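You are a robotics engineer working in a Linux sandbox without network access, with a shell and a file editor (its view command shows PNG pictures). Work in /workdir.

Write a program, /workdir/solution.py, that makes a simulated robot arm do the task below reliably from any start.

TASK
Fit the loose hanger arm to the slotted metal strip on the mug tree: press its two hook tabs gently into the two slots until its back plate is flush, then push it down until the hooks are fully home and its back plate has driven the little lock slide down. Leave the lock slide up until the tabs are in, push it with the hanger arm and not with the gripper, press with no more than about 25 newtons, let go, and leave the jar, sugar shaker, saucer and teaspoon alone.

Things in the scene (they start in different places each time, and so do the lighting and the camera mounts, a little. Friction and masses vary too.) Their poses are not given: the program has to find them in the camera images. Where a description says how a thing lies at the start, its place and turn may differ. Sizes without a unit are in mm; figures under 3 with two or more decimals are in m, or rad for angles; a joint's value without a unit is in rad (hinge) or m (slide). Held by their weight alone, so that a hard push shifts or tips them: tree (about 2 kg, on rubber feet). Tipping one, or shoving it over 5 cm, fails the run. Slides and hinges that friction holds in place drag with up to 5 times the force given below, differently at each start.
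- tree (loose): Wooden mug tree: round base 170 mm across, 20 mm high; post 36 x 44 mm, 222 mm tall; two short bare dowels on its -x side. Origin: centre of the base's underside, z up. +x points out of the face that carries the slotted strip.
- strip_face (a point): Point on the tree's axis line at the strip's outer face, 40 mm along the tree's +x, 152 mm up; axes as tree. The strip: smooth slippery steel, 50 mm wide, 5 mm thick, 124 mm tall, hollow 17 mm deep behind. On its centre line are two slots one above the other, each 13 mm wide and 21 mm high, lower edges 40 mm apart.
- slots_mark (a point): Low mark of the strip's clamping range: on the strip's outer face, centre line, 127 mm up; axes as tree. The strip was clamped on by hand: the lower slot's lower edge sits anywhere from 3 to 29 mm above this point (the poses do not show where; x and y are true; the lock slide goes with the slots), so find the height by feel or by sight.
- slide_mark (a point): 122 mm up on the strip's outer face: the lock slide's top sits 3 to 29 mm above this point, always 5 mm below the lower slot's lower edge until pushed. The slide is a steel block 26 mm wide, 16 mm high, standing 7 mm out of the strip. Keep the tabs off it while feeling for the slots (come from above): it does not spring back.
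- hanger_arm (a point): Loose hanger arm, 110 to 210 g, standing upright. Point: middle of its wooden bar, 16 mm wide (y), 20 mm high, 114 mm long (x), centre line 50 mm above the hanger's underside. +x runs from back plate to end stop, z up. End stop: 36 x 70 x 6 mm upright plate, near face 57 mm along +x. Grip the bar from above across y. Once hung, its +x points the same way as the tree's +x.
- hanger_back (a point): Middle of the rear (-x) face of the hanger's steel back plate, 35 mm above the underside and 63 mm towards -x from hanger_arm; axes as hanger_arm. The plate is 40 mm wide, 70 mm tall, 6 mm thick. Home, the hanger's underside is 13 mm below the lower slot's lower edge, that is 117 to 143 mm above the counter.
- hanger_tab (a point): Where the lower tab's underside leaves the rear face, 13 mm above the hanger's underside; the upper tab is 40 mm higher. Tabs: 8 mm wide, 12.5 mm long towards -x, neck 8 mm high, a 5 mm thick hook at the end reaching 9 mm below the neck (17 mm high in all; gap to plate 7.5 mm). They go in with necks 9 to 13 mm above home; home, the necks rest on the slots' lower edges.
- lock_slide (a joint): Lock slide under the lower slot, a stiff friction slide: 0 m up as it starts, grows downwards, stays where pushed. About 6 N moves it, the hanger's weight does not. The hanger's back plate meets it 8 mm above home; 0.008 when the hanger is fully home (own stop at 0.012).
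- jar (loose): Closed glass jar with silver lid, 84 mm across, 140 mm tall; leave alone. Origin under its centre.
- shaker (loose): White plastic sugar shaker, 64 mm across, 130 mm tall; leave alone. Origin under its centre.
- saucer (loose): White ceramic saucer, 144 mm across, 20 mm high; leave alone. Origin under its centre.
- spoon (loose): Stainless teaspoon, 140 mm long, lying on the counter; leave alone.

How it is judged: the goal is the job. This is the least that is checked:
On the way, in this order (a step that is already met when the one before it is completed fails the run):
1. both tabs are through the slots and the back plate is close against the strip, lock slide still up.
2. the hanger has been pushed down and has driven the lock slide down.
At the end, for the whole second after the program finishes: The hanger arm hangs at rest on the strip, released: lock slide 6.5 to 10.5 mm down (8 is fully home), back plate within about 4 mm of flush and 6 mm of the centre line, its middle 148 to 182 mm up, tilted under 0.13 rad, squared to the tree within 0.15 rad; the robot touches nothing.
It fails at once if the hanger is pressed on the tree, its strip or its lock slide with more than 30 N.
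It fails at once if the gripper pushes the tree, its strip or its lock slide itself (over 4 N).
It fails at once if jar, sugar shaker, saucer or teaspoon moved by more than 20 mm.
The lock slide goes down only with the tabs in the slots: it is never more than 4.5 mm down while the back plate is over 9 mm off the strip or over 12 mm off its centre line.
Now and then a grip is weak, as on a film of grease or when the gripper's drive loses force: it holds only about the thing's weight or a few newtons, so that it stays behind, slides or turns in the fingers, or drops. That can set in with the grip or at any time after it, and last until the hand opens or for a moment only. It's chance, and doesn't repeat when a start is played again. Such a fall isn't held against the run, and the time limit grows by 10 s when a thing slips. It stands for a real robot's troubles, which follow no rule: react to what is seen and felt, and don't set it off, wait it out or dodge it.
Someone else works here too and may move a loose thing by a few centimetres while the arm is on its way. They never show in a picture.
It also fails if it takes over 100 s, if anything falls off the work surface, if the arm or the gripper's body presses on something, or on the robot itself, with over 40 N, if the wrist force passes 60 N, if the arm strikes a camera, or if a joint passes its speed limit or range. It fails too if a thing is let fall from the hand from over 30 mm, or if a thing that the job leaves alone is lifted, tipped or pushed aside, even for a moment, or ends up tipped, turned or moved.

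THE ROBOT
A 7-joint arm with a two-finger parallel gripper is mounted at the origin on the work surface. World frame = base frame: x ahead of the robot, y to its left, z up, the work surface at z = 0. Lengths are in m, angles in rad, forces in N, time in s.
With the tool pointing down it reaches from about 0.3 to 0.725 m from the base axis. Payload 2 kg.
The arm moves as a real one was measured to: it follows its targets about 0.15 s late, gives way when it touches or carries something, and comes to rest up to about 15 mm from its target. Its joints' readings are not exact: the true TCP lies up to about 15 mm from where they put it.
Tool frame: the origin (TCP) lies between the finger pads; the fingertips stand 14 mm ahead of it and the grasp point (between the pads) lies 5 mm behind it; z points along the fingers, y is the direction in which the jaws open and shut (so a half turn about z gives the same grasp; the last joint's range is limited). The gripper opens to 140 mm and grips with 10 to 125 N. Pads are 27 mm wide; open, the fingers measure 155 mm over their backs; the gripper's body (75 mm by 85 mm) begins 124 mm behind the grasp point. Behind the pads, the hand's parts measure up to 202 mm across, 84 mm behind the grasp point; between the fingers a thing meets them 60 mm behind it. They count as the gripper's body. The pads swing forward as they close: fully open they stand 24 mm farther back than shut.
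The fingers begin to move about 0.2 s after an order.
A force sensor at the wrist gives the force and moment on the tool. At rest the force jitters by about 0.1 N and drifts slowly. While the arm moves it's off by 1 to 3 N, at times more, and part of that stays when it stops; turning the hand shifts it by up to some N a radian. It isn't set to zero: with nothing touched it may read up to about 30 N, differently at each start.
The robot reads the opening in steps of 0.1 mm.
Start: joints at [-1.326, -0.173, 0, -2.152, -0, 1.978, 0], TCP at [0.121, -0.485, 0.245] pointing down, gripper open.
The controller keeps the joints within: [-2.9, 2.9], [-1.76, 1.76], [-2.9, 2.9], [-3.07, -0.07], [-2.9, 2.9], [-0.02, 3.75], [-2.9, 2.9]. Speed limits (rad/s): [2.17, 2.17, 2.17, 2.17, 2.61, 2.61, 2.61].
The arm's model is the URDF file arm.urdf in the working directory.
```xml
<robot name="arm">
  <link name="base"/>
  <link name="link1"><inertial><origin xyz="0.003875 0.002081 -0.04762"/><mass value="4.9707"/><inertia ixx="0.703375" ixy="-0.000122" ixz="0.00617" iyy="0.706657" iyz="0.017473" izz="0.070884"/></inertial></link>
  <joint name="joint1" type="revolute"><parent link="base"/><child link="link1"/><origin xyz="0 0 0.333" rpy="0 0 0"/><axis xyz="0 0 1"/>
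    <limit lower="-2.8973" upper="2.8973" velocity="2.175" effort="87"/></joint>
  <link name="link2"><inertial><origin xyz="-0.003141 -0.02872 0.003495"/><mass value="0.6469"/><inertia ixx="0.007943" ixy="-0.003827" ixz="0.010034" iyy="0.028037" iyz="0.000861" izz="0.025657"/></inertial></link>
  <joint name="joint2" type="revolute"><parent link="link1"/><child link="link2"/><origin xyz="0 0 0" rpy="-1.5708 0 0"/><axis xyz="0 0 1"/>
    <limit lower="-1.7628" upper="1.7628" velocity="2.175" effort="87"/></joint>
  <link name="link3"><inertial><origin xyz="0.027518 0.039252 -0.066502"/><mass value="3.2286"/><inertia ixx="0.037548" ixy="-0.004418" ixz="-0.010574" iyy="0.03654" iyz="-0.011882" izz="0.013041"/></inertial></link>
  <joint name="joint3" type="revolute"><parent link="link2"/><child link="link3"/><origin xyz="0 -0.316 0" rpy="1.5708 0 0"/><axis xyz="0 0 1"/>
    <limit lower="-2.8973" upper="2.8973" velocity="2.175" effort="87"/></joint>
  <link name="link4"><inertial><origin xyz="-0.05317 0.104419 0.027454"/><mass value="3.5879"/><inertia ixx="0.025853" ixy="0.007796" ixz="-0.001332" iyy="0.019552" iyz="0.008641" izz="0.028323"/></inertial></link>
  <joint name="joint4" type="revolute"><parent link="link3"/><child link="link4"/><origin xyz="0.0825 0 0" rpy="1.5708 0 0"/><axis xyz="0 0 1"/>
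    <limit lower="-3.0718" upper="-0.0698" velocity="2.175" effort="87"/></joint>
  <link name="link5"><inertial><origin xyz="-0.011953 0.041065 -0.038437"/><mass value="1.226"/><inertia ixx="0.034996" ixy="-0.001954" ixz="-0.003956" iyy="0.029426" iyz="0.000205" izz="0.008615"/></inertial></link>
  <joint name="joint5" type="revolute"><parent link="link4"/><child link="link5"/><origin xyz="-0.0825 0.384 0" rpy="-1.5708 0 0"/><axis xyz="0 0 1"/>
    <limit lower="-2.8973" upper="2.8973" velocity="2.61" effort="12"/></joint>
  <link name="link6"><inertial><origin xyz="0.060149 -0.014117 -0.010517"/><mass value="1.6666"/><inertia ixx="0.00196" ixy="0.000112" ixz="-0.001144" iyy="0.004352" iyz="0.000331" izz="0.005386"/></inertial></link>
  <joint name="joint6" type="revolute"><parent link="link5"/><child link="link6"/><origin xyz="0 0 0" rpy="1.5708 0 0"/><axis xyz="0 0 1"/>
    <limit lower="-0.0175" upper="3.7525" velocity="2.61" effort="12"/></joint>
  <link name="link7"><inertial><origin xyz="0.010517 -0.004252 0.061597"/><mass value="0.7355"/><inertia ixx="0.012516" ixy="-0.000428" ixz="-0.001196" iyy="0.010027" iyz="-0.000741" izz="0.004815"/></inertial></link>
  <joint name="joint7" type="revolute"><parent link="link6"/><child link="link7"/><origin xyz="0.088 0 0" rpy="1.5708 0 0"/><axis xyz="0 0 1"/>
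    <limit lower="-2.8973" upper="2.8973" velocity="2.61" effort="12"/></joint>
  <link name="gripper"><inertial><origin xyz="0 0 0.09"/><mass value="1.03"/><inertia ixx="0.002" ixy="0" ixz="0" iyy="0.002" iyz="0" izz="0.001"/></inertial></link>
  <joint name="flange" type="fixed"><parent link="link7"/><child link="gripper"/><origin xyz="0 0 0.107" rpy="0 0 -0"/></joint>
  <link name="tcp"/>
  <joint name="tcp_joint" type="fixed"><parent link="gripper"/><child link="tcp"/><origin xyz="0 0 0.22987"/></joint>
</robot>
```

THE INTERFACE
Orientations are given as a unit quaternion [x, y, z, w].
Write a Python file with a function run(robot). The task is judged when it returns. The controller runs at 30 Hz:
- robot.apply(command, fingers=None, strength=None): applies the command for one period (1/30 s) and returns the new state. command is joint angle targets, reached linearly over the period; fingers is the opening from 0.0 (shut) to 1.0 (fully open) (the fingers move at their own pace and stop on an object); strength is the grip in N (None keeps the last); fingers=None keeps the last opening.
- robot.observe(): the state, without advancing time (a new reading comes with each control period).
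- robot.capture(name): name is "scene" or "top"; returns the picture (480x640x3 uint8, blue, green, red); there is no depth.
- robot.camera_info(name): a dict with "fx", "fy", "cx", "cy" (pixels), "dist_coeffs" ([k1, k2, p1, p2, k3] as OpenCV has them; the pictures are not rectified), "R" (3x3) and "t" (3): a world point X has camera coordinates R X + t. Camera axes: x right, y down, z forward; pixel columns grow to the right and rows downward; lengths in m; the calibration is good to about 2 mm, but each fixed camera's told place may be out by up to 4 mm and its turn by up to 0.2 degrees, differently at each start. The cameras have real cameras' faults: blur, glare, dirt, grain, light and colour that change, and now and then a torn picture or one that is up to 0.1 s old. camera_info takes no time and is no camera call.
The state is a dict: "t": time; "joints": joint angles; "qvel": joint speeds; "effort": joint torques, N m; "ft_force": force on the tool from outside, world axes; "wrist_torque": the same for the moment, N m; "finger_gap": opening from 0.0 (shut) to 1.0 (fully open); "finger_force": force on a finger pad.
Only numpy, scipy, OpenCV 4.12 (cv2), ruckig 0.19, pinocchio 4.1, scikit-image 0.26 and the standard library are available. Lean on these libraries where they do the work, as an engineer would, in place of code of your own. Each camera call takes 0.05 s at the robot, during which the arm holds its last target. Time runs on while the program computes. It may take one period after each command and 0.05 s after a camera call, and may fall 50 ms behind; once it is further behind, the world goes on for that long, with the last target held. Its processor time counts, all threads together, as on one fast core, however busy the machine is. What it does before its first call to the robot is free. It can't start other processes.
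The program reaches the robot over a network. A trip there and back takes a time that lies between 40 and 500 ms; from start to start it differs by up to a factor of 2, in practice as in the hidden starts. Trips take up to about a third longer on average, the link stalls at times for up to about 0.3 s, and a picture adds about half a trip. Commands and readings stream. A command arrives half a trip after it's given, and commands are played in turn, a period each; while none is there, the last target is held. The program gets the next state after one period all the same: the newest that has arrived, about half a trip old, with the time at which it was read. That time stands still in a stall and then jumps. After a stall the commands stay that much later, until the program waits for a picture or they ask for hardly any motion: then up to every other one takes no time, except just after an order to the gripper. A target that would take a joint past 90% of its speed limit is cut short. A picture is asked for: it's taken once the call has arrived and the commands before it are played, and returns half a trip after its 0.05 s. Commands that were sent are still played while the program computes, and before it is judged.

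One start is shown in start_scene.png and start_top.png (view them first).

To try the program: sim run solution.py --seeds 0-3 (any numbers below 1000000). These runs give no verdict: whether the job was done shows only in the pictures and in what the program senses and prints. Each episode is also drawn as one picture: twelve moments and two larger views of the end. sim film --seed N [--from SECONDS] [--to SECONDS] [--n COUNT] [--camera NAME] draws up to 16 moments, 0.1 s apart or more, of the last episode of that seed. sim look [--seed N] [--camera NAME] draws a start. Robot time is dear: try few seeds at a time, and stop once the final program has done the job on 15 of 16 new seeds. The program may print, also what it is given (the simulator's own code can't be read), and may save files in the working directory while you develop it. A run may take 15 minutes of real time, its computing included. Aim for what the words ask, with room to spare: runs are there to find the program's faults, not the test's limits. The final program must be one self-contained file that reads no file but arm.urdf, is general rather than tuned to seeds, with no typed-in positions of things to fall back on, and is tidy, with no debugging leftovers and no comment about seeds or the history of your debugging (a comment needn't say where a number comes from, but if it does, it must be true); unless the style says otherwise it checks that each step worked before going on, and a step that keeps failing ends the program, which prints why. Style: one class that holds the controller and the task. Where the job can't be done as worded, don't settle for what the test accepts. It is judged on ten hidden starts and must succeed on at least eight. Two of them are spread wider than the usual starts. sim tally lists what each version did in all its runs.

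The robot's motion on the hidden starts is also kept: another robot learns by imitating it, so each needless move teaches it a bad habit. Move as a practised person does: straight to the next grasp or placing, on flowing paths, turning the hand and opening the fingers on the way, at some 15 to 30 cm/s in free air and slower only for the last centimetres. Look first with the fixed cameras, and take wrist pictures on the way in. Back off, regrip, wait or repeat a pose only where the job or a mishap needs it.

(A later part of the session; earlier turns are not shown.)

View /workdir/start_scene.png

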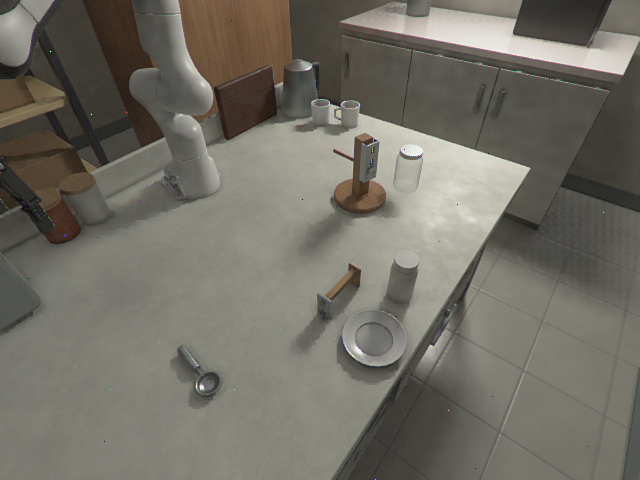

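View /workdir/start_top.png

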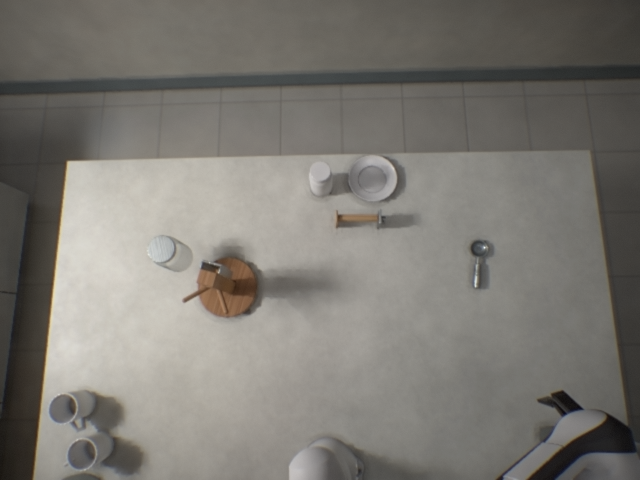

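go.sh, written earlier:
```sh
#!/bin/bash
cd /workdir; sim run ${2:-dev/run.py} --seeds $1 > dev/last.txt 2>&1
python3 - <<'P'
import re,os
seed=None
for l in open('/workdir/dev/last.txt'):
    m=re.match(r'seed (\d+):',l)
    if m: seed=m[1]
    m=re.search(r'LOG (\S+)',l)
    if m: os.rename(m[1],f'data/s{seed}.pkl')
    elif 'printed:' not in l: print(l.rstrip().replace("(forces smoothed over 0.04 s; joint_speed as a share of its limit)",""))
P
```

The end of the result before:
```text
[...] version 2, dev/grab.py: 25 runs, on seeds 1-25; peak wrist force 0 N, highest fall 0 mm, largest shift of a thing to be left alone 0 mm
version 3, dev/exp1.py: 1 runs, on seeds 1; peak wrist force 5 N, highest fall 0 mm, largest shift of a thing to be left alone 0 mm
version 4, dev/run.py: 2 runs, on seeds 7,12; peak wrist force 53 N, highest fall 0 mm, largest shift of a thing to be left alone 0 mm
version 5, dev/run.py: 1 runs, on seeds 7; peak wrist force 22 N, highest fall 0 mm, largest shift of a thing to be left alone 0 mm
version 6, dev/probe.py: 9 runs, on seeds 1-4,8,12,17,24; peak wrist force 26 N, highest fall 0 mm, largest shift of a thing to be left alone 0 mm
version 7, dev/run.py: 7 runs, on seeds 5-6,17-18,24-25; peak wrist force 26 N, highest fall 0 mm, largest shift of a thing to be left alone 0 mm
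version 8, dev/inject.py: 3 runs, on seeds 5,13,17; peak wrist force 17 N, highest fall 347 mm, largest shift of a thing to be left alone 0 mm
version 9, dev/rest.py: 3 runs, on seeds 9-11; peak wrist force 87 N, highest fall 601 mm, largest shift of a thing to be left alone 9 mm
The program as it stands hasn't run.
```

```bash
cd /workdir && cat dev/an.py | head -60; cat > dev/w.py <<'E'
import pickle,glob,numpy as np
np.set_printoptions(precision=1,suppress=True,linewidth=220)
for f in sorted(glob.glob('data/s*.pkl')):
    d=pickle.load(open(f,'rb')); L=d['log']
    ff=np.array([l['state']['finger_force'] for l in L]); g=np.array([l['state']['finger_gap']*140 for l in L]); ph=[l['ph'] for l in L]
    idx=[i for i in range(len(L)) if any(k in ph[i] for k in('bring','insert','push','slide','touch','enter')) and ff[i]<80 and 'open' not in ph[i] and 'close' not in ph[i]]
    if idx:
        i=idx[0]; print(f,ph[i],round(L[i]['state']['t'],1),len(idx)); print('  F',ff[i-8:i+26]); print('  g',g[i-8:i+26])
d=pickle.load(open('data/e1_548.pkl','rb')); print(type(d), d.keys() if isinstance(d,dict) else len(d))
E
OMP_NUM_THREADS=1 python3 dev/w.py
```

```text
import sys, pickle; sys.path.insert(0,'/workdir')
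import numpy as np, cv2, solution as S, pinocchio as pin
np.set_printoptions(precision=4,suppress=True,linewidth=220)
M=pin.buildModelFromUrdf('/workdir/arm.urdf'); D=M.createData(); F=M.getFrameId('tcp')
def fk(q):
    pin.framesForwardKinematics(M,D,np.array(q)); return D.oMf[F].homogeneous.copy()
def load(s): return pickle.load(open(f'/workdir/data/s{s}.pkl','rb'))
def view(d,i): p=d['pics'][i]; return S.make_view(d['info'][p['cam']],p['im'])
def overlay(v,bodies,centre,size=110,z=5,lines=True):
    cx,cy=np.clip(centre,size//2,[640-size//2,480-size//2]).astype(int); roi=x0,y0,x1,y1=(cx-size//2,cy-size//2,cx+size//2,cy+size//2)
    im=cv2.resize(v['image'][y0:y1,x0:x1],None,fx=z,fy=z,interpolation=cv2.INTER_CUBIC)
    im=(255*np.clip(im/np.percentile(im,95),0,1)**.7).astype(np.uint8)
    if lines:
        old=S.FINE; S.FINE=z; lab=S.draw(v,bodies,roi); S.FINE=old
        e=(lab!=np.roll(lab,1,0))|(lab!=np.roll(lab,1,1)); im[e]=im[e]//2+np.array([0,127,0],np.uint8)
    return im
def sheet(ims,n,f='/workdir/pics/z.png'):
    ims=ims+[np.zeros_like(ims[0])]*(-len(ims)%n); cv2.imwrite(f,np.vstack([np.hstack(ims[i:i+n]) for i in range(0,len(ims),n)]))
def plot(rows,t,marks=(),f='/workdir/pics/p.png',W=1800,H=230):
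    im=np.full((H*len(rows),W,3),255,np.uint8); X=60+(t-t[0])/(t[-1]-t[0])*(W-70)
    cols=[(0,0,220),(0,160,0),(220,0,0),(0,150,220),(200,0,200),(150,150,0),(0,0,0)]
    for r,(name,Y,*lim) in enumerate(rows):
        Y=np.array(Y).reshape(len(t),-1); lo,hi=lim[0] if lim else (Y.min(),Y.max()+1e-9); py=lambda y:r*H+H-12-(np.clip(y,lo,hi)-lo)/(hi-lo)*(H-24)
        st=10**np.floor(np.log10((hi-lo)/2.5)); st*=1 if (hi-lo)/st<9 else 2 if (hi-lo)/st<17 else 5
        for g in np.arange(np.ceil(lo/st)*st,hi,st): cv2.line(im,(60,int(py(g))),(W,int(py(g))),(220,220,220)); cv2.putText(im,'%g'%round(g,4),(2,int(py(g))+4),0,.4,(0,0,0))
        for s in range(int(t[0])+1,int(t[-1])+1): x=int(np.interp(s,t,X)); cv2.line(im,(x,r*H),(x,r*H+H),(220,220,220)); cv2.putText(im,str(s),(x,r*H+H-2),0,.4,(0,0,0))
        for k in range(Y.shape[1]): cv2.polylines(im,[np.c_[X,py(Y[:,k])].astype(np.int32)],False,cols[k],1,cv2.LINE_AA)
        cv2.putText(im,name,(70,r*H+16),0,.5,(0,0,0)); cv2.line(im,(0,r*H),(W,r*H),(0,0,0))
    for k,(i,n) in enumerate(marks): cv2.line(im,(int(X[i]),0),(int(X[i]),im.shape[0]),(200,180,120)); cv2.putText(im,n,(int(X[i]),32+14*(k%4)),0,.4,(90,0,0))
    cv2.imwrite(f,im)
def fits_sheet(d,n=4):
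    ims=[]
    for f in d['fits']:
        if d['pics'][f['pic']]['cam']=='scene':
            r=f['roi']; ims.append(overlay(view(d,f['pic']),f['bodies'],np.array([r[0]+r[2],r[1]+r[3]])/2,125,4))
    return ims
if __name__=='__main__':
    d=load(sys.argv[1]); L=d['log']; t0=float(sys.argv[2]) if len(sys.argv)>2 else 0; t1=float(sys.argv[3]) if len(sys.argv)>3 else 1e9
    T=[fk(l['state']['joints']) for l in L]
    for i,l in enumerate(L):
        R=S.pose(yaw=l['tree'][2])[:3,:3]; l['T']=T[i]; e=S.difference(T[i],L[max(i-l['lag']+1,0)]['target']); l['E']=np.r_[e[:3]@R,e[3:]@R]; l['F']=(l['state']['ft_force']-l['zero'])@R
        ent=S.strip_pose(l['tree'])@S.pose(l.get('fs',0)+np.array((.0755,0,.048)))
        l['off']=S.carry(S.relative(ent,T[i]@np.linalg.inv(l['held'])),S.TAB_POINT)-S.TAB_POINT if l['held'] is not None else np.zeros(3)
    L=[l for l in L if t0<=l['state']['t']<=t1]; t=np.array([l['state']['t'] for l in L]); E=np.array([l['E'] for l in L])
    marks=[(i,L[i]['ph']) for i in range(len(L)) if i==0 or L[i]['ph']!=L[i-1]['ph']]
    plot([('pos',[l['T'][:3,3] for l in L]) if not t0 else ('tab offset',[l['off']*1e3 for l in L],(-18,14)),('err mm',E[:,:3]*1e3,(-6,6)),('err mrad',E[:,3:]*1e3,(-30,30)),('force',[l['F'] for l in L]),('q',[l['state']['joints'] for l in L]) if not t0 else ('force',[l['F'] for l in L],(-3,7)),('grip',[[l['state']['finger_gap']*140,l['state']['finger_force']] for l in L])],t,marks,W=1500,H=210)
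    sheet(fits_sheet(d),4); print('lag',L[-1]['lag'],d['friction'].round(2).tolist())
data/s11.pkl bring 41.2 8
  F [  0.3  27.1  88.2 110.2 110.1 110.1 110.2 109.9  50.6  22.3   6.4   3.6   3.    2.8   2.8   2.8   2.7   2.7   2.6   2.6   2.6   2.6   2.6   2.6   2.6   2.6   2.6   2.7   0.    0.    0.    0.    0.    0. ]
  g [22.  14.   9.8  8.3  8.3  8.3  8.3  8.3 12.6 14.6 15.6 15.8 15.8 15.8 15.8 15.8 15.8 15.8 15.8 15.8 15.8 15.8 15.8 15.8 15.8 15.8 15.8 15.8 16.6 23.7 32.  40.2 46.5 54.9]
data/s13.pkl bring 8.9 5
  F [107.5 107.5 107.5 107.5 107.5 107.5 107.5 107.5  75.2   0.    0.    0.    0.    0.    0.    0.    0.    0.    0.    0.    0.    0.    0.    0.    0.    0.    0.    0.    0.    0.    0.    0.    0.    0. ]
  g [12.6 12.6 12.6 12.6 12.6 12.6 12.6 12.6 13.7 20.2 22.2 22.4 22.4 22.4 22.4 22.4 22.4 22.4 22.4 21.5 14.5  6.3  0.7  0.1  0.9  7.9 16.1 24.5 32.8 41.2 49.4 57.7 62.4 62.9]
data/s17.pkl seat/push_home 11.9 1
  F [107.4 107.4 107.4 107.4 107.4 107.4 107.4 107.4  64.2  64.1  64.1  64.1  64.5  64.7  64.8  64.7  64.7  64.5  64.1  64.1  64.   64.   64.   64.   64.   64.  111.4 111.4 111.4 111.5 111.5 111.5   0.    0. ]
  g [12.4 12.4 12.4 12.4 12.4 12.4 12.4 12.4 13.9 13.9 13.9 13.9 13.9 13.9 13.9 13.9 13.9 13.9 13.9 13.9 13.9 13.9 13.9 13.9 13.9 13.9 12.3 12.3 12.3 12.3 12.3 12.3 18.2 26.3]
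data/s24.pkl bring 8.0 12
  F [107.5 107.5 107.7 107.9 108.  108.  107.9  81.4  70.8  66.2  65.4  65.2  65.1  65.1  65.1  65.1  65.1  65.1  65.1  65.1  65.1  65.1  65.1  65.1  65.1  65.1  65.1  65.1  65.1  65.1  65.1   0.    0.    0. ]
  g [12.5 12.5 12.5 12.5 12.5 12.5 12.5 13.3 13.8 13.9 13.9 13.9 13.9 13.9 13.9 13.9 13.9 13.9 13.9 13.9 13.9 13.9 13.9 13.9 13.9 13.9 13.9 13.9 13.9 13.9 13.9 19.9 25.9 36.2]
data/s25.pkl bring 5.6 2
  F [ 40.6 109.7 110.3 110.3 110.2 110.2 110.  110.1  46.5  13.5   7.3   6.1   5.8   5.7   5.6   5.5   5.3   5.3   5.4   5.4   5.4   5.4   5.5   5.5   5.6   5.6   5.5   5.6   5.6   5.7   0.    0.    0.    0. ]
  g [14.3 11.4 11.4 11.4 11.4 11.4 11.4 11.4 14.1 15.5 15.8 15.8 15.8 15.8 15.8 15.8 15.8 15.8 15.8 15.8 15.8 15.8 15.8 15.8 15.8 15.8 15.8 15.8 15.8 15.8 16.6 23.7 31.9 38.1]
data/s5.pkl bring 8.6 13
  F [ 15.6  80.8 107.3 107.3 107.3 107.3 107.5 107.6  58.9  18.4   6.5   4.7   4.    3.9   3.8   3.8   3.8   3.7   3.7   3.7   3.7   3.7   3.7   3.7   3.7   3.7   3.7   0.    0.    0.    0.    0.    0.    0. ]
  g [20.1 13.5 12.5 12.5 12.5 12.5 12.5 12.5 14.1 15.4 15.8 15.9 15.9 15.9 15.9 15.9 15.9 15.9 15.9 15.9 15.9 15.9 15.9 15.9 15.9 15.9 15.9 18.1 25.8 32.  42.4 50.7 59.1 62.3]
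<class 'dict'> dict_keys(['info', 'log', 'pics', 't', 'h'])
```

```bash
cd /workdir && cat dev/fake.py; cat > dev/f2.py <<'E'
import sys; sys.path.insert(0,'/workdir/dev')
from an import *
ims=[]
for s in (9,11,13):
    d=load(s); print(s,[(i,p['cam'],p['by']) for i,p in enumerate(d['pics'])])
    for f in d['fits']:
        p=d['pics'][f['pic']]
        if p['by']=='survey' and f['pic']>2 and len(f['p'])==3:
            print('  ',f['pic'],p['cam'],f['start'],f['p']); r=f['roi']
            if len(ims)<12: ims.append(overlay(view(d,f['pic']),f['bodies'],np.array([r[0]+r[2],r[1]+r[3]])/2,125,3))
sheet(ims,4)
E
OMP_NUM_THREADS=1 python3 dev/f2.py
```

View /workdir/pics/z.png

```text
"""Offline: survey on stored pictures, ideal kinematic arm."""
import sys,json,time; sys.path.insert(0,'/workdir/dev')
from an import *
class Fake:
    def __init__(s,seed): s.seed=seed; s.info=json.load(open('/workdir/data/g%03d_info.json'%seed)); s.q=np.array([-1.326,-.173,0,-2.152,0,1.978,0]); s.t=0; s.qs=[]; s.cs=[]
    def observe(s): return dict(t=s.t,joints=s.q,qvel=np.zeros(7),effort=np.zeros(7),ft_force=np.zeros(3),finger_gap=.1,finger_force=110)
    def capture(s,c): return cv2.imread('/workdir/data/g%03d_%s0.png'%(s.seed,c))
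    def camera_info(s,c): return s.info[c]
    def apply(s,c,*a): s.q=s.task.q; s.qs.append(s.q); s.cs.append(c); s.t+=1/30; return s.observe()
if __name__=='__main__':
  ims=[]
  for seed in range(26):
    r=Fake(seed); t=r.task=S.HangerFitter(r); t0=time.process_time(); t.survey(); print('cpu %.2f'%(time.process_time()-t0),t.hanger)
    v=S.make_view(r.info['scene'],r.capture('scene')); ims.append(overlay(v,S.tree_bodies(v,t.tree),S.project(v,S.strip_pose(t.tree)[:3,3]+[0,0,.015]),56,5))
  sheet(ims,7)
9 [(0, 'scene', 'survey'), (1, 'top', 'survey'), (2, 'scene', 'check_before_grasp'), (3, 'scene', 'check_in_hand'), (4, 'scene', 'check_hung'), (5, 'scene', 'check_before_grasp'), (6, 'scene', 'check_before_grasp'), (7, 'scene', 'survey'), (8, 'top', 'survey'), (9, 'scene', 'check_before_grasp'), (10, 'scene', 'check_in_hand'), (11, 'scene', 'check_before_grasp'), (12, 'scene', 'check_in_hand'), (13, 'scene', 'check_before_grasp'), (14, 'scene', 'check_in_hand'), (15, 'scene', 'check_before_grasp'), (16, 'scene', 'check_in_hand')]
   8 top [ 0.6158 -0.1784  2.618 ] [ 0.6135 -0.1756  2.6013]
   7 scene [ 0.6241 -0.1879  2.6013] [ 0.6225 -0.188   2.5936]
11 [(0, 'scene', 'survey'), (1, 'top', 'survey'), (2, 'scene', 'check_before_grasp'), (3, 'scene', 'check_in_hand'), (4, 'scene', 'check_hung'), (5, 'scene', 'check_before_grasp'), (6, 'scene', 'check_before_grasp'), (7, 'scene', 'survey'), (8, 'top', 'survey'), (9, 'scene', 'check_before_grasp'), (10, 'scene', 'check_in_hand'), (11, 'scene', 'check_before_grasp'), (12, 'scene', 'check_in_hand'), (13, 'scene', 'check_before_grasp'), (14, 'scene', 'check_in_hand'), (15, 'scene', 'check_before_grasp'), (16, 'scene', 'check_in_hand')]
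   8 top [0.7376 0.0738 1.7453] [0.7361 0.075  1.7251]
   7 scene [0.7544 0.0758 1.7251] [0.7559 0.0769 1.7553]
13 [(0, 'scene', 'survey'), (1, 'top', 'survey'), (2, 'scene', 'check_before_grasp'), (3, 'scene', 'check_before_grasp'), (4, 'scene', 'check_before_grasp'), (5, 'scene', 'survey'), (6, 'top', 'survey'), (7, 'scene', 'check_before_grasp'), (8, 'scene', 'check_in_hand'), (9, 'scene', 'check_hung')]
   6 top [ 0.6711 -0.0563  6.0341] [ 0.6719 -0.0556  5.9986]
   5 scene [ 0.6685 -0.0585  5.9986] [ 0.6696 -0.0589  5.9935]
```

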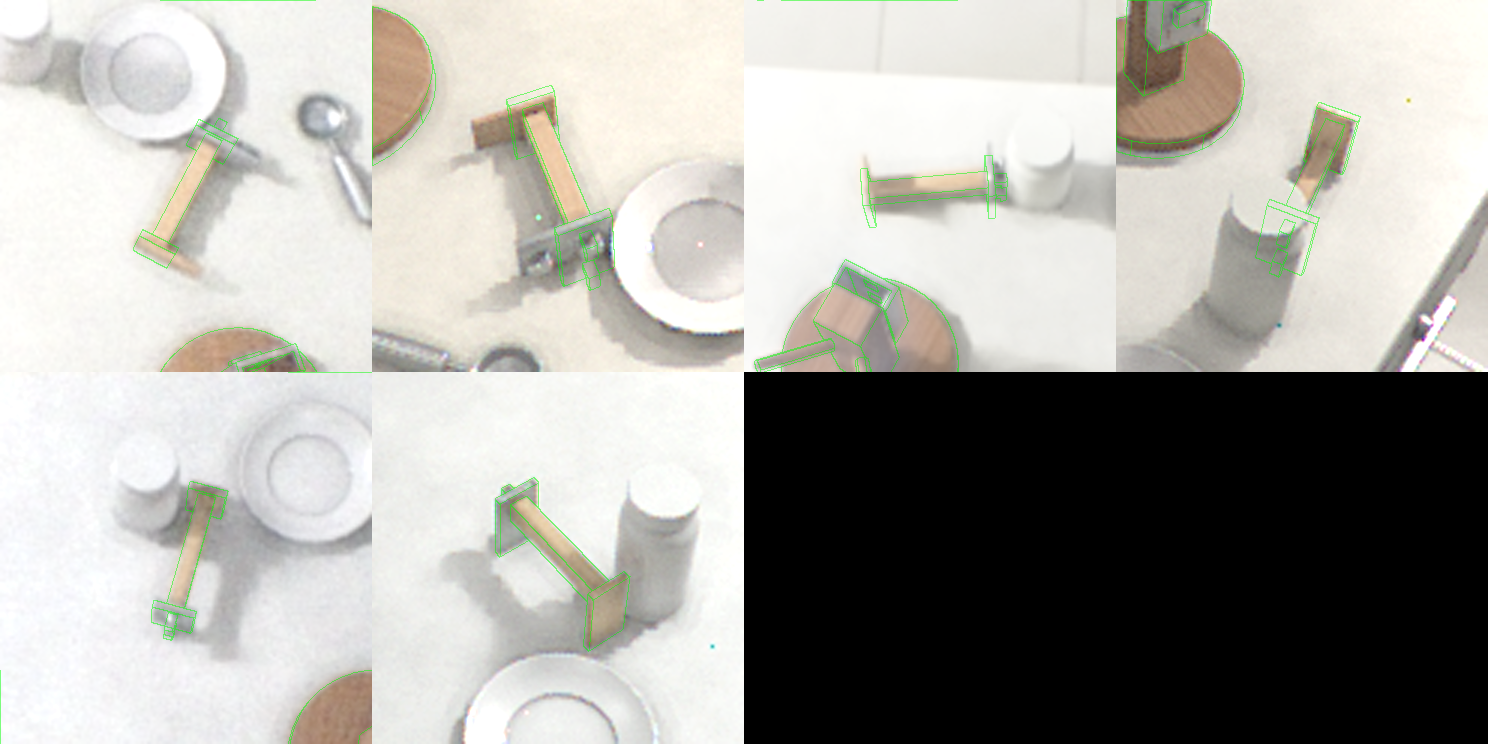

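```bash
cd /workdir && cp solution.py dev/v_ctx1.py && PYTHONPATH=dev python3 - <<'E'
from ed import Ed
e=Ed()
e.cut('def stretch(T):','def flowing_path','''def arm_span(T):
    """The vector from shoulder to wrist with the tool at T; the elbow is straight when it is 0.72 m long."""
    wrist = carry(T, [0, 0, -0.337]) - [0, 0, 0.333]
    outward = wrist - T[:3, 2] * (wrist @ T[:3, 2])
    return wrist - 0.088 * outward / np.linalg.norm(outward)


def stretch(T):
    return np.linalg.norm(arm_span(T))


def within_reach(T):
    span = arm_span(T)
    return nudged(T, span * min(MAX_STRETCH / np.linalg.norm(span) - 1, 0))


''')
e.rep('WRIST_RANGE = 2.79\n','WRIST_RANGE = 2.79\nMAX_STRETCH = 0.71\n')
e.rep('''        self.q = self.inverse(nudged(target, self.trim[:3], self.trim[3:]), self.q)
''','''        change = self.inverse(nudged(target, self.trim[:3], self.trim[3:]), self.q) - self.q
        self.q = self.q + change / max(1, np.abs(change / self.model.velocityLimit).max() / (0.7 * DT))
''')
e.rep('''        for _ in range(rounds):
            J = self.jacobian(q, self.tcp) * [1, 1, 0, 1, 1, 1, 1]''','''        T = within_reach(T)
        for _ in range(rounds):
            J = self.jacobian(q, self.tcp) * [1, 1, 0, 1, 1, 1, 1]''')
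e.rep('''            self.hanger[2] += 0.5 * wrap(from_top[2] - self.hanger[2])
            return
''','''            self.hanger[2] += 0.5 * wrap(from_top[2] - self.hanger[2])
            print('disagree', np.linalg.norm(self.hanger[:2] - from_top[:2]) * 1e3, hidden)
            # Once handled it may have fallen over; then its bar is lower, and the two views disagree on its place.
            if self.grip is None or np.linalg.norm(self.hanger[:2] - from_top[:2]) < 0.01:
                return
''')
e.save()
E
OMP_NUM_THREADS=1 python3 dev/fake.py | grep -o 'disagree.*' | awk '{printf "%.1f%s ",$2,($3=="True"?"h":"")}'; cat > dev/f3.py <<'E'
import sys; sys.path.insert(0,'/workdir/dev')
from fake import *
for s,i in((9,7),(11,7),(13,5)):
    d=load(s); r=Fake(0); r.info=d['info']; r.capture=lambda c:d['pics'][i+(c=='top')]['im']
    t=r.task=S.HangerFitter(r); t.survey()
E
echo; OMP_NUM_THREADS=1 python3 dev/f3.py | grep disag
```

```text
4.5 3.6 3.2 3.4 1.0 4.2 6.2 2.8 6.9 2.5 2.6 3.7 1.8 1.6 4.7 1.8 4.0 2.8 2.9 2.0 4.4 1.3 3.0 1.3 3.4 4.9 
disagree 18.348179515697684 False
disagree 16.760012486968776 False
disagree 1.9793831343001695 False
```

```bash
cd /workdir && PYTHONPATH=dev python3 - <<'E'
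from ed import Ed
e=Ed()
e.rep("            print('disagree', np.linalg.norm(self.hanger[:2] - from_top[:2]) * 1e3, hidden)\n","")
e.rep("from_top[:2]) < 0.01:","from_top[:2]) < 0.011:")
e.rep("OPENING = 0.45\n","OPENING = 0.45\nREGRIP_OPENING = 0.18\n")
e.rep("PRESS_FORCE = 4.\n","PRESS_FORCE = 4.\nPIN_FORCE = 6.5\n")
e.rep('''        self.doubt = None            # its covariance before anything is felt
''','''        self.doubt = None            # its covariance before anything is felt
        self.hooked = False          # whether the hooks are far enough down to hold the hanger by themselves
''')
e.rep('''    def open(self):
        self.weight = 0.
        self.hold(1.2, lambda: self.gap() > 0.7 * OPENING * STROKE, fingers=OPENING, free=AXES)
''','''    def open(self, opening=OPENING):
        self.weight = 0.
        self.hold(1.2, lambda: self.gap() > max(0.7 * opening * STROKE, BAR_WIDTH + 0.006), fingers=opening, free=AXES)
''')
e.rep('''            self.open()
            if not self.close():
                return False
        self.hold(0.1)''','''            self.open(OPENING if attempt else REGRIP_OPENING)
            if not self.close():
                return False
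        self.hold(0.1)''')
e.cut('    def press(self, aim','    def touch','''    def press(self, aim, velocity, force=PRESS_FORCE, lean=True, free=1):
        """One period of pressing gently on the strip while moving along it. `aim` is updated in place."""
        axes = strip_pose(self.tree)[:3, :3].T
        miss = self.felt()[0] - force
        if not self.stale:
            aim += DT * np.r_[np.clip(0.005 * (miss - np.clip(miss, -0.6, 0.6)), -0.02, 0.02), velocity]
        self.step(self.entry(aim) @ self.held, free=axes[:free], lean=-PRESS_FORCE * axes[0] * lean)

''')
e.rep("lean=0.)","lean=False)")
e.cut('    def enter(self):','    def insert','''    def enter(self):
        """Press the tabs through the slots. Returns whether the plate stopped a tab's length in."""
        aim = self.offset()
        gaps = deque([0.], 4)
        for _ in range(round(3 / DT)):
            self.press(aim, self.yielding(), free=3)
            gaps.append(self.offset()[0])
            if gaps[-1] < -TAB_LENGTH - 0.004 or not self.firm():
                return self.pin_and_regrip()
            if gaps[-1] < 0.002 - TAB_LENGTH and np.ptp(gaps) < 0.4 * MM and self.felt()[0] > PRESS_FORCE / 2:
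                return True
        return False

    def pin_and_regrip(self):
        """Renew a weak grip while the hooks don't hold yet. Returns whether the plate is felt to be flush.

        Let go now, the hanger would tip out of the slots. So the fingers slide along the bar until their edges
        pin the back plate to the strip, and open only then, by less than the plate is wide.
        """
        print("The grip is weak at the strip.")
        room = carry(self.grip, PAD_CORNERS)[:, 0].min() + BAR_LENGTH / 2
        aim = self.offset()
        gaps = deque([0.], 12)
        for _ in range(round(5 / DT)):
            self.press(aim, self.yielding(), PIN_FORCE, free=3)
            gaps.append(self.offset()[0])
            if np.ptp(gaps) < 0.5 * MM and self.felt()[0] > PIN_FORCE - 1:
                break
        slid = -TAB_LENGTH - gaps[-1]
        print('pin', slid * 1e3, room * 1e3, self.offset() * 1e3, self.felt())
        if abs(slid - room) > 0.005:
            return abs(slid) < 0.004
        self.open(REGRIP_OPENING)
        self.weight = HANGER_WEIGHT
        return self.close()

''')
e.rep('''        drag, waited, outcome = PUSH_LIMIT, 0, "slipped"
''','''        drag, waited, outcome, was_firm = PUSH_LIMIT, 0, "slipped", self.firm()
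''')
e.rep('''            if travel > SLIDE_TRAVEL + 0.003 or start - height > ENTRY_ABOVE_HOME + 0.006 or not self.holding():
                break
''','''            if (travel > SLIDE_TRAVEL + 0.003 or start - height > ENTRY_ABOVE_HOME + 0.006
                    or not (self.firm() if was_firm else self.holding())):
                break
            self.hooked |= travel > 0.003 and push > 5.5 and was_firm
''')
e.cut('    def seat(self):','    def probe','''    def seat(self):
        """Push the hanger home and let go, gripping it anew if needed. Returns False if it came off the strip."""
        self.hooked = False
        for attempt in range(TRIES + 1):
            outcome, top = self.push_home()
            if not attempt and self.hooked:
                self.felt_shift += (0, self.offset()[1], top + ENTRY_ABOVE_HOME - SLIDE_TRAVEL)
            if outcome != "home" and not self.hooked and self.holding():
                self.pin_and_regrip()
                continue
            self.release()
            height = self.check_hung()
            if height is None:
                print("The hanger isn't on the strip.")
                return False
            if height < 0.0035 and (outcome == "home" or (outcome == "stalled" and attempt)):
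                return True
            print(f"The push didn't get it home ({outcome}, {height / MM:.0f} mm short); gripping again.")
            height = np.clip(height, 0, SLIDE_TRAVEL) - ENTRY_ABOVE_HOME
            self.move(self.entry((-TAB_LENGTH, 0, height)) @ self.held, speed=0.15)
            self.hold(0.2)
            self.tare()
            if not self.close():
                raise RuntimeError("can't get hold of the hanger on the strip")
        raise RuntimeError("the hanger won't go home with the force allowed")

''')
e.rep("BAR_WIDTH = 0.016\n","BAR_WIDTH = 0.016\nBAR_LENGTH = 0.114\n")
e.rep("STROKE = 0.140\n","STROKE = 0.140\nPAD_CORNERS = np.array([[-0.0135, 0, 0.014], [0.0135, 0, 0.014]])\n")
e.save()
E
cat > dev/inject.py <<'E'
"""Dev only: fakes a weak grip by holding the fingers just at the bar's width from a chosen phase on."""
import sys; sys.path.insert(0,'/workdir/dev')
import run as R, numpy as np, json
S=R.S
class Weak:
    def __init__(s,r,plan): s.r=r; s.n=0; s.on=False; s.done=False; s.plan=plan
    def __getattr__(s,k): return getattr(s.r,k)
    def apply(s,c,f=None,st=None):
        PHASE,TICK,GAP=s.plan
        fr=sys._getframe(1); names=[]
        while fr: names.append(fr.f_code.co_name); fr=fr.f_back
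        s.n+=PHASE in names
        if s.n>=TICK and not s.done: s.on=s.done=True; print('INJECT',s.plan,s.r.observe()['t'])
        if f is not None and f>0: s.on=False
        return s.r.apply(c,GAP/140 if s.on else f,st)
def run(robot): R.run(Weak(robot,json.load(open('/workdir/dev/inject.json'))))
E
echo '["enter",8,15.85]' > dev/inject.json; dev/go.sh 9 dev/inject.py
```

```text
seed 9: ran (22.55 s, 1.02 s of it while the program computed)
  peaks : {'wrist_N': 13.46, 'joint_speed': 0.5}; upsets: ['hanger was moved 22 mm at 4.0 s']
    survey [ 0.3956 -0.216   0.2644  0.141 ] 0.93 [0.6184 0.0309 5.7596] 0.95
    tree check [-0.0024  0.0022  0.      0.    ] 0.91
    pregrasp 0.91 [-0.0186 -0.0091  0.    ] 0.9
    bias [-0.9854  6.779   2.4471]
    tree check [-0.0024  0.0022  0.      0.    ] 0.92
    inhand coarse [-2.0689  2.1103] 0.81 0.0 [3 0] 0.91 0.91
    inhand [  2.7   3.5   5.2 -15.5  53.1   3.4   2.8  -0.6] [0.2 0.2 4.1 5.8 3.7 0.4 0.5 6.6]
    touch -1.757930035530861 [2.1302 2.8152 3.2311] [-0.7318  1.    ]
    slide True [-1.1752  1.1608 -1.3675] [-2.8548 -1.8558  1.642 ]
    INJECT ['enter', 8, 15.85] 11.8083
    enter [-11.6772  -1.9151   0.7361]
    push slipped -0.7 drag 24.5 top 0.8061180020523772 [-11.8988  -1.9085   0.8061]
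    The grip is weak at the strip.
    pin -0.0711265278130098 21.123531940921335 [-12.4289  -2.6315  -0.0878] [ 5.9106 -0.7224 -1.0789]
    push slipped 7.5 drag 7.2 top -2.403156884335605 [ -6.5165  -4.1257 -13.7685]
    The grip is weak at the strip.
    pin 7.099860720978051 21.123531940921335 [-19.5999  -4.022   -6.8387] [5.5107 0.1216 0.9673]
    push slipped 10.4 drag 8.8 top -6.8002227841714795 [-12.4366  -4.0576 -17.9578]
    The grip is weak at the strip.
    pin 12.464206561471801 21.123531940921335 [-24.9642  -3.8515 -10.1495] [ 5.5213 -0.0208  0.2653]
    push slipped 14.3 drag 13.8 top -11.161989872023822 [-24.4246  -3.4709 -22.3688]
    The grip is weak at the strip.
    pin 14.93341488165568 21.123531940921335 [-27.4334  -4.3325 -12.0745] [ 6.2452 -0.177  -0.4736]
    Traceback (most recent call last):
      File "/workdir/dev/run.py", line 22, in run
        try: task.run()
             ~~~~~~~~^^
      File "/workdir/solution.py", line 1219, in run
        elif self.probe() or self.seat():
                             ~~~~~~~~~^^
      File "/workdir/solution.py", line 1207, in seat
        raise RuntimeError("the hanger won't go home with the force allowed")
    RuntimeError: the hanger won't go home with the force allowed
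seed 9 drawn, picture: /workdir/pics/film_53_9.png
1 run
```

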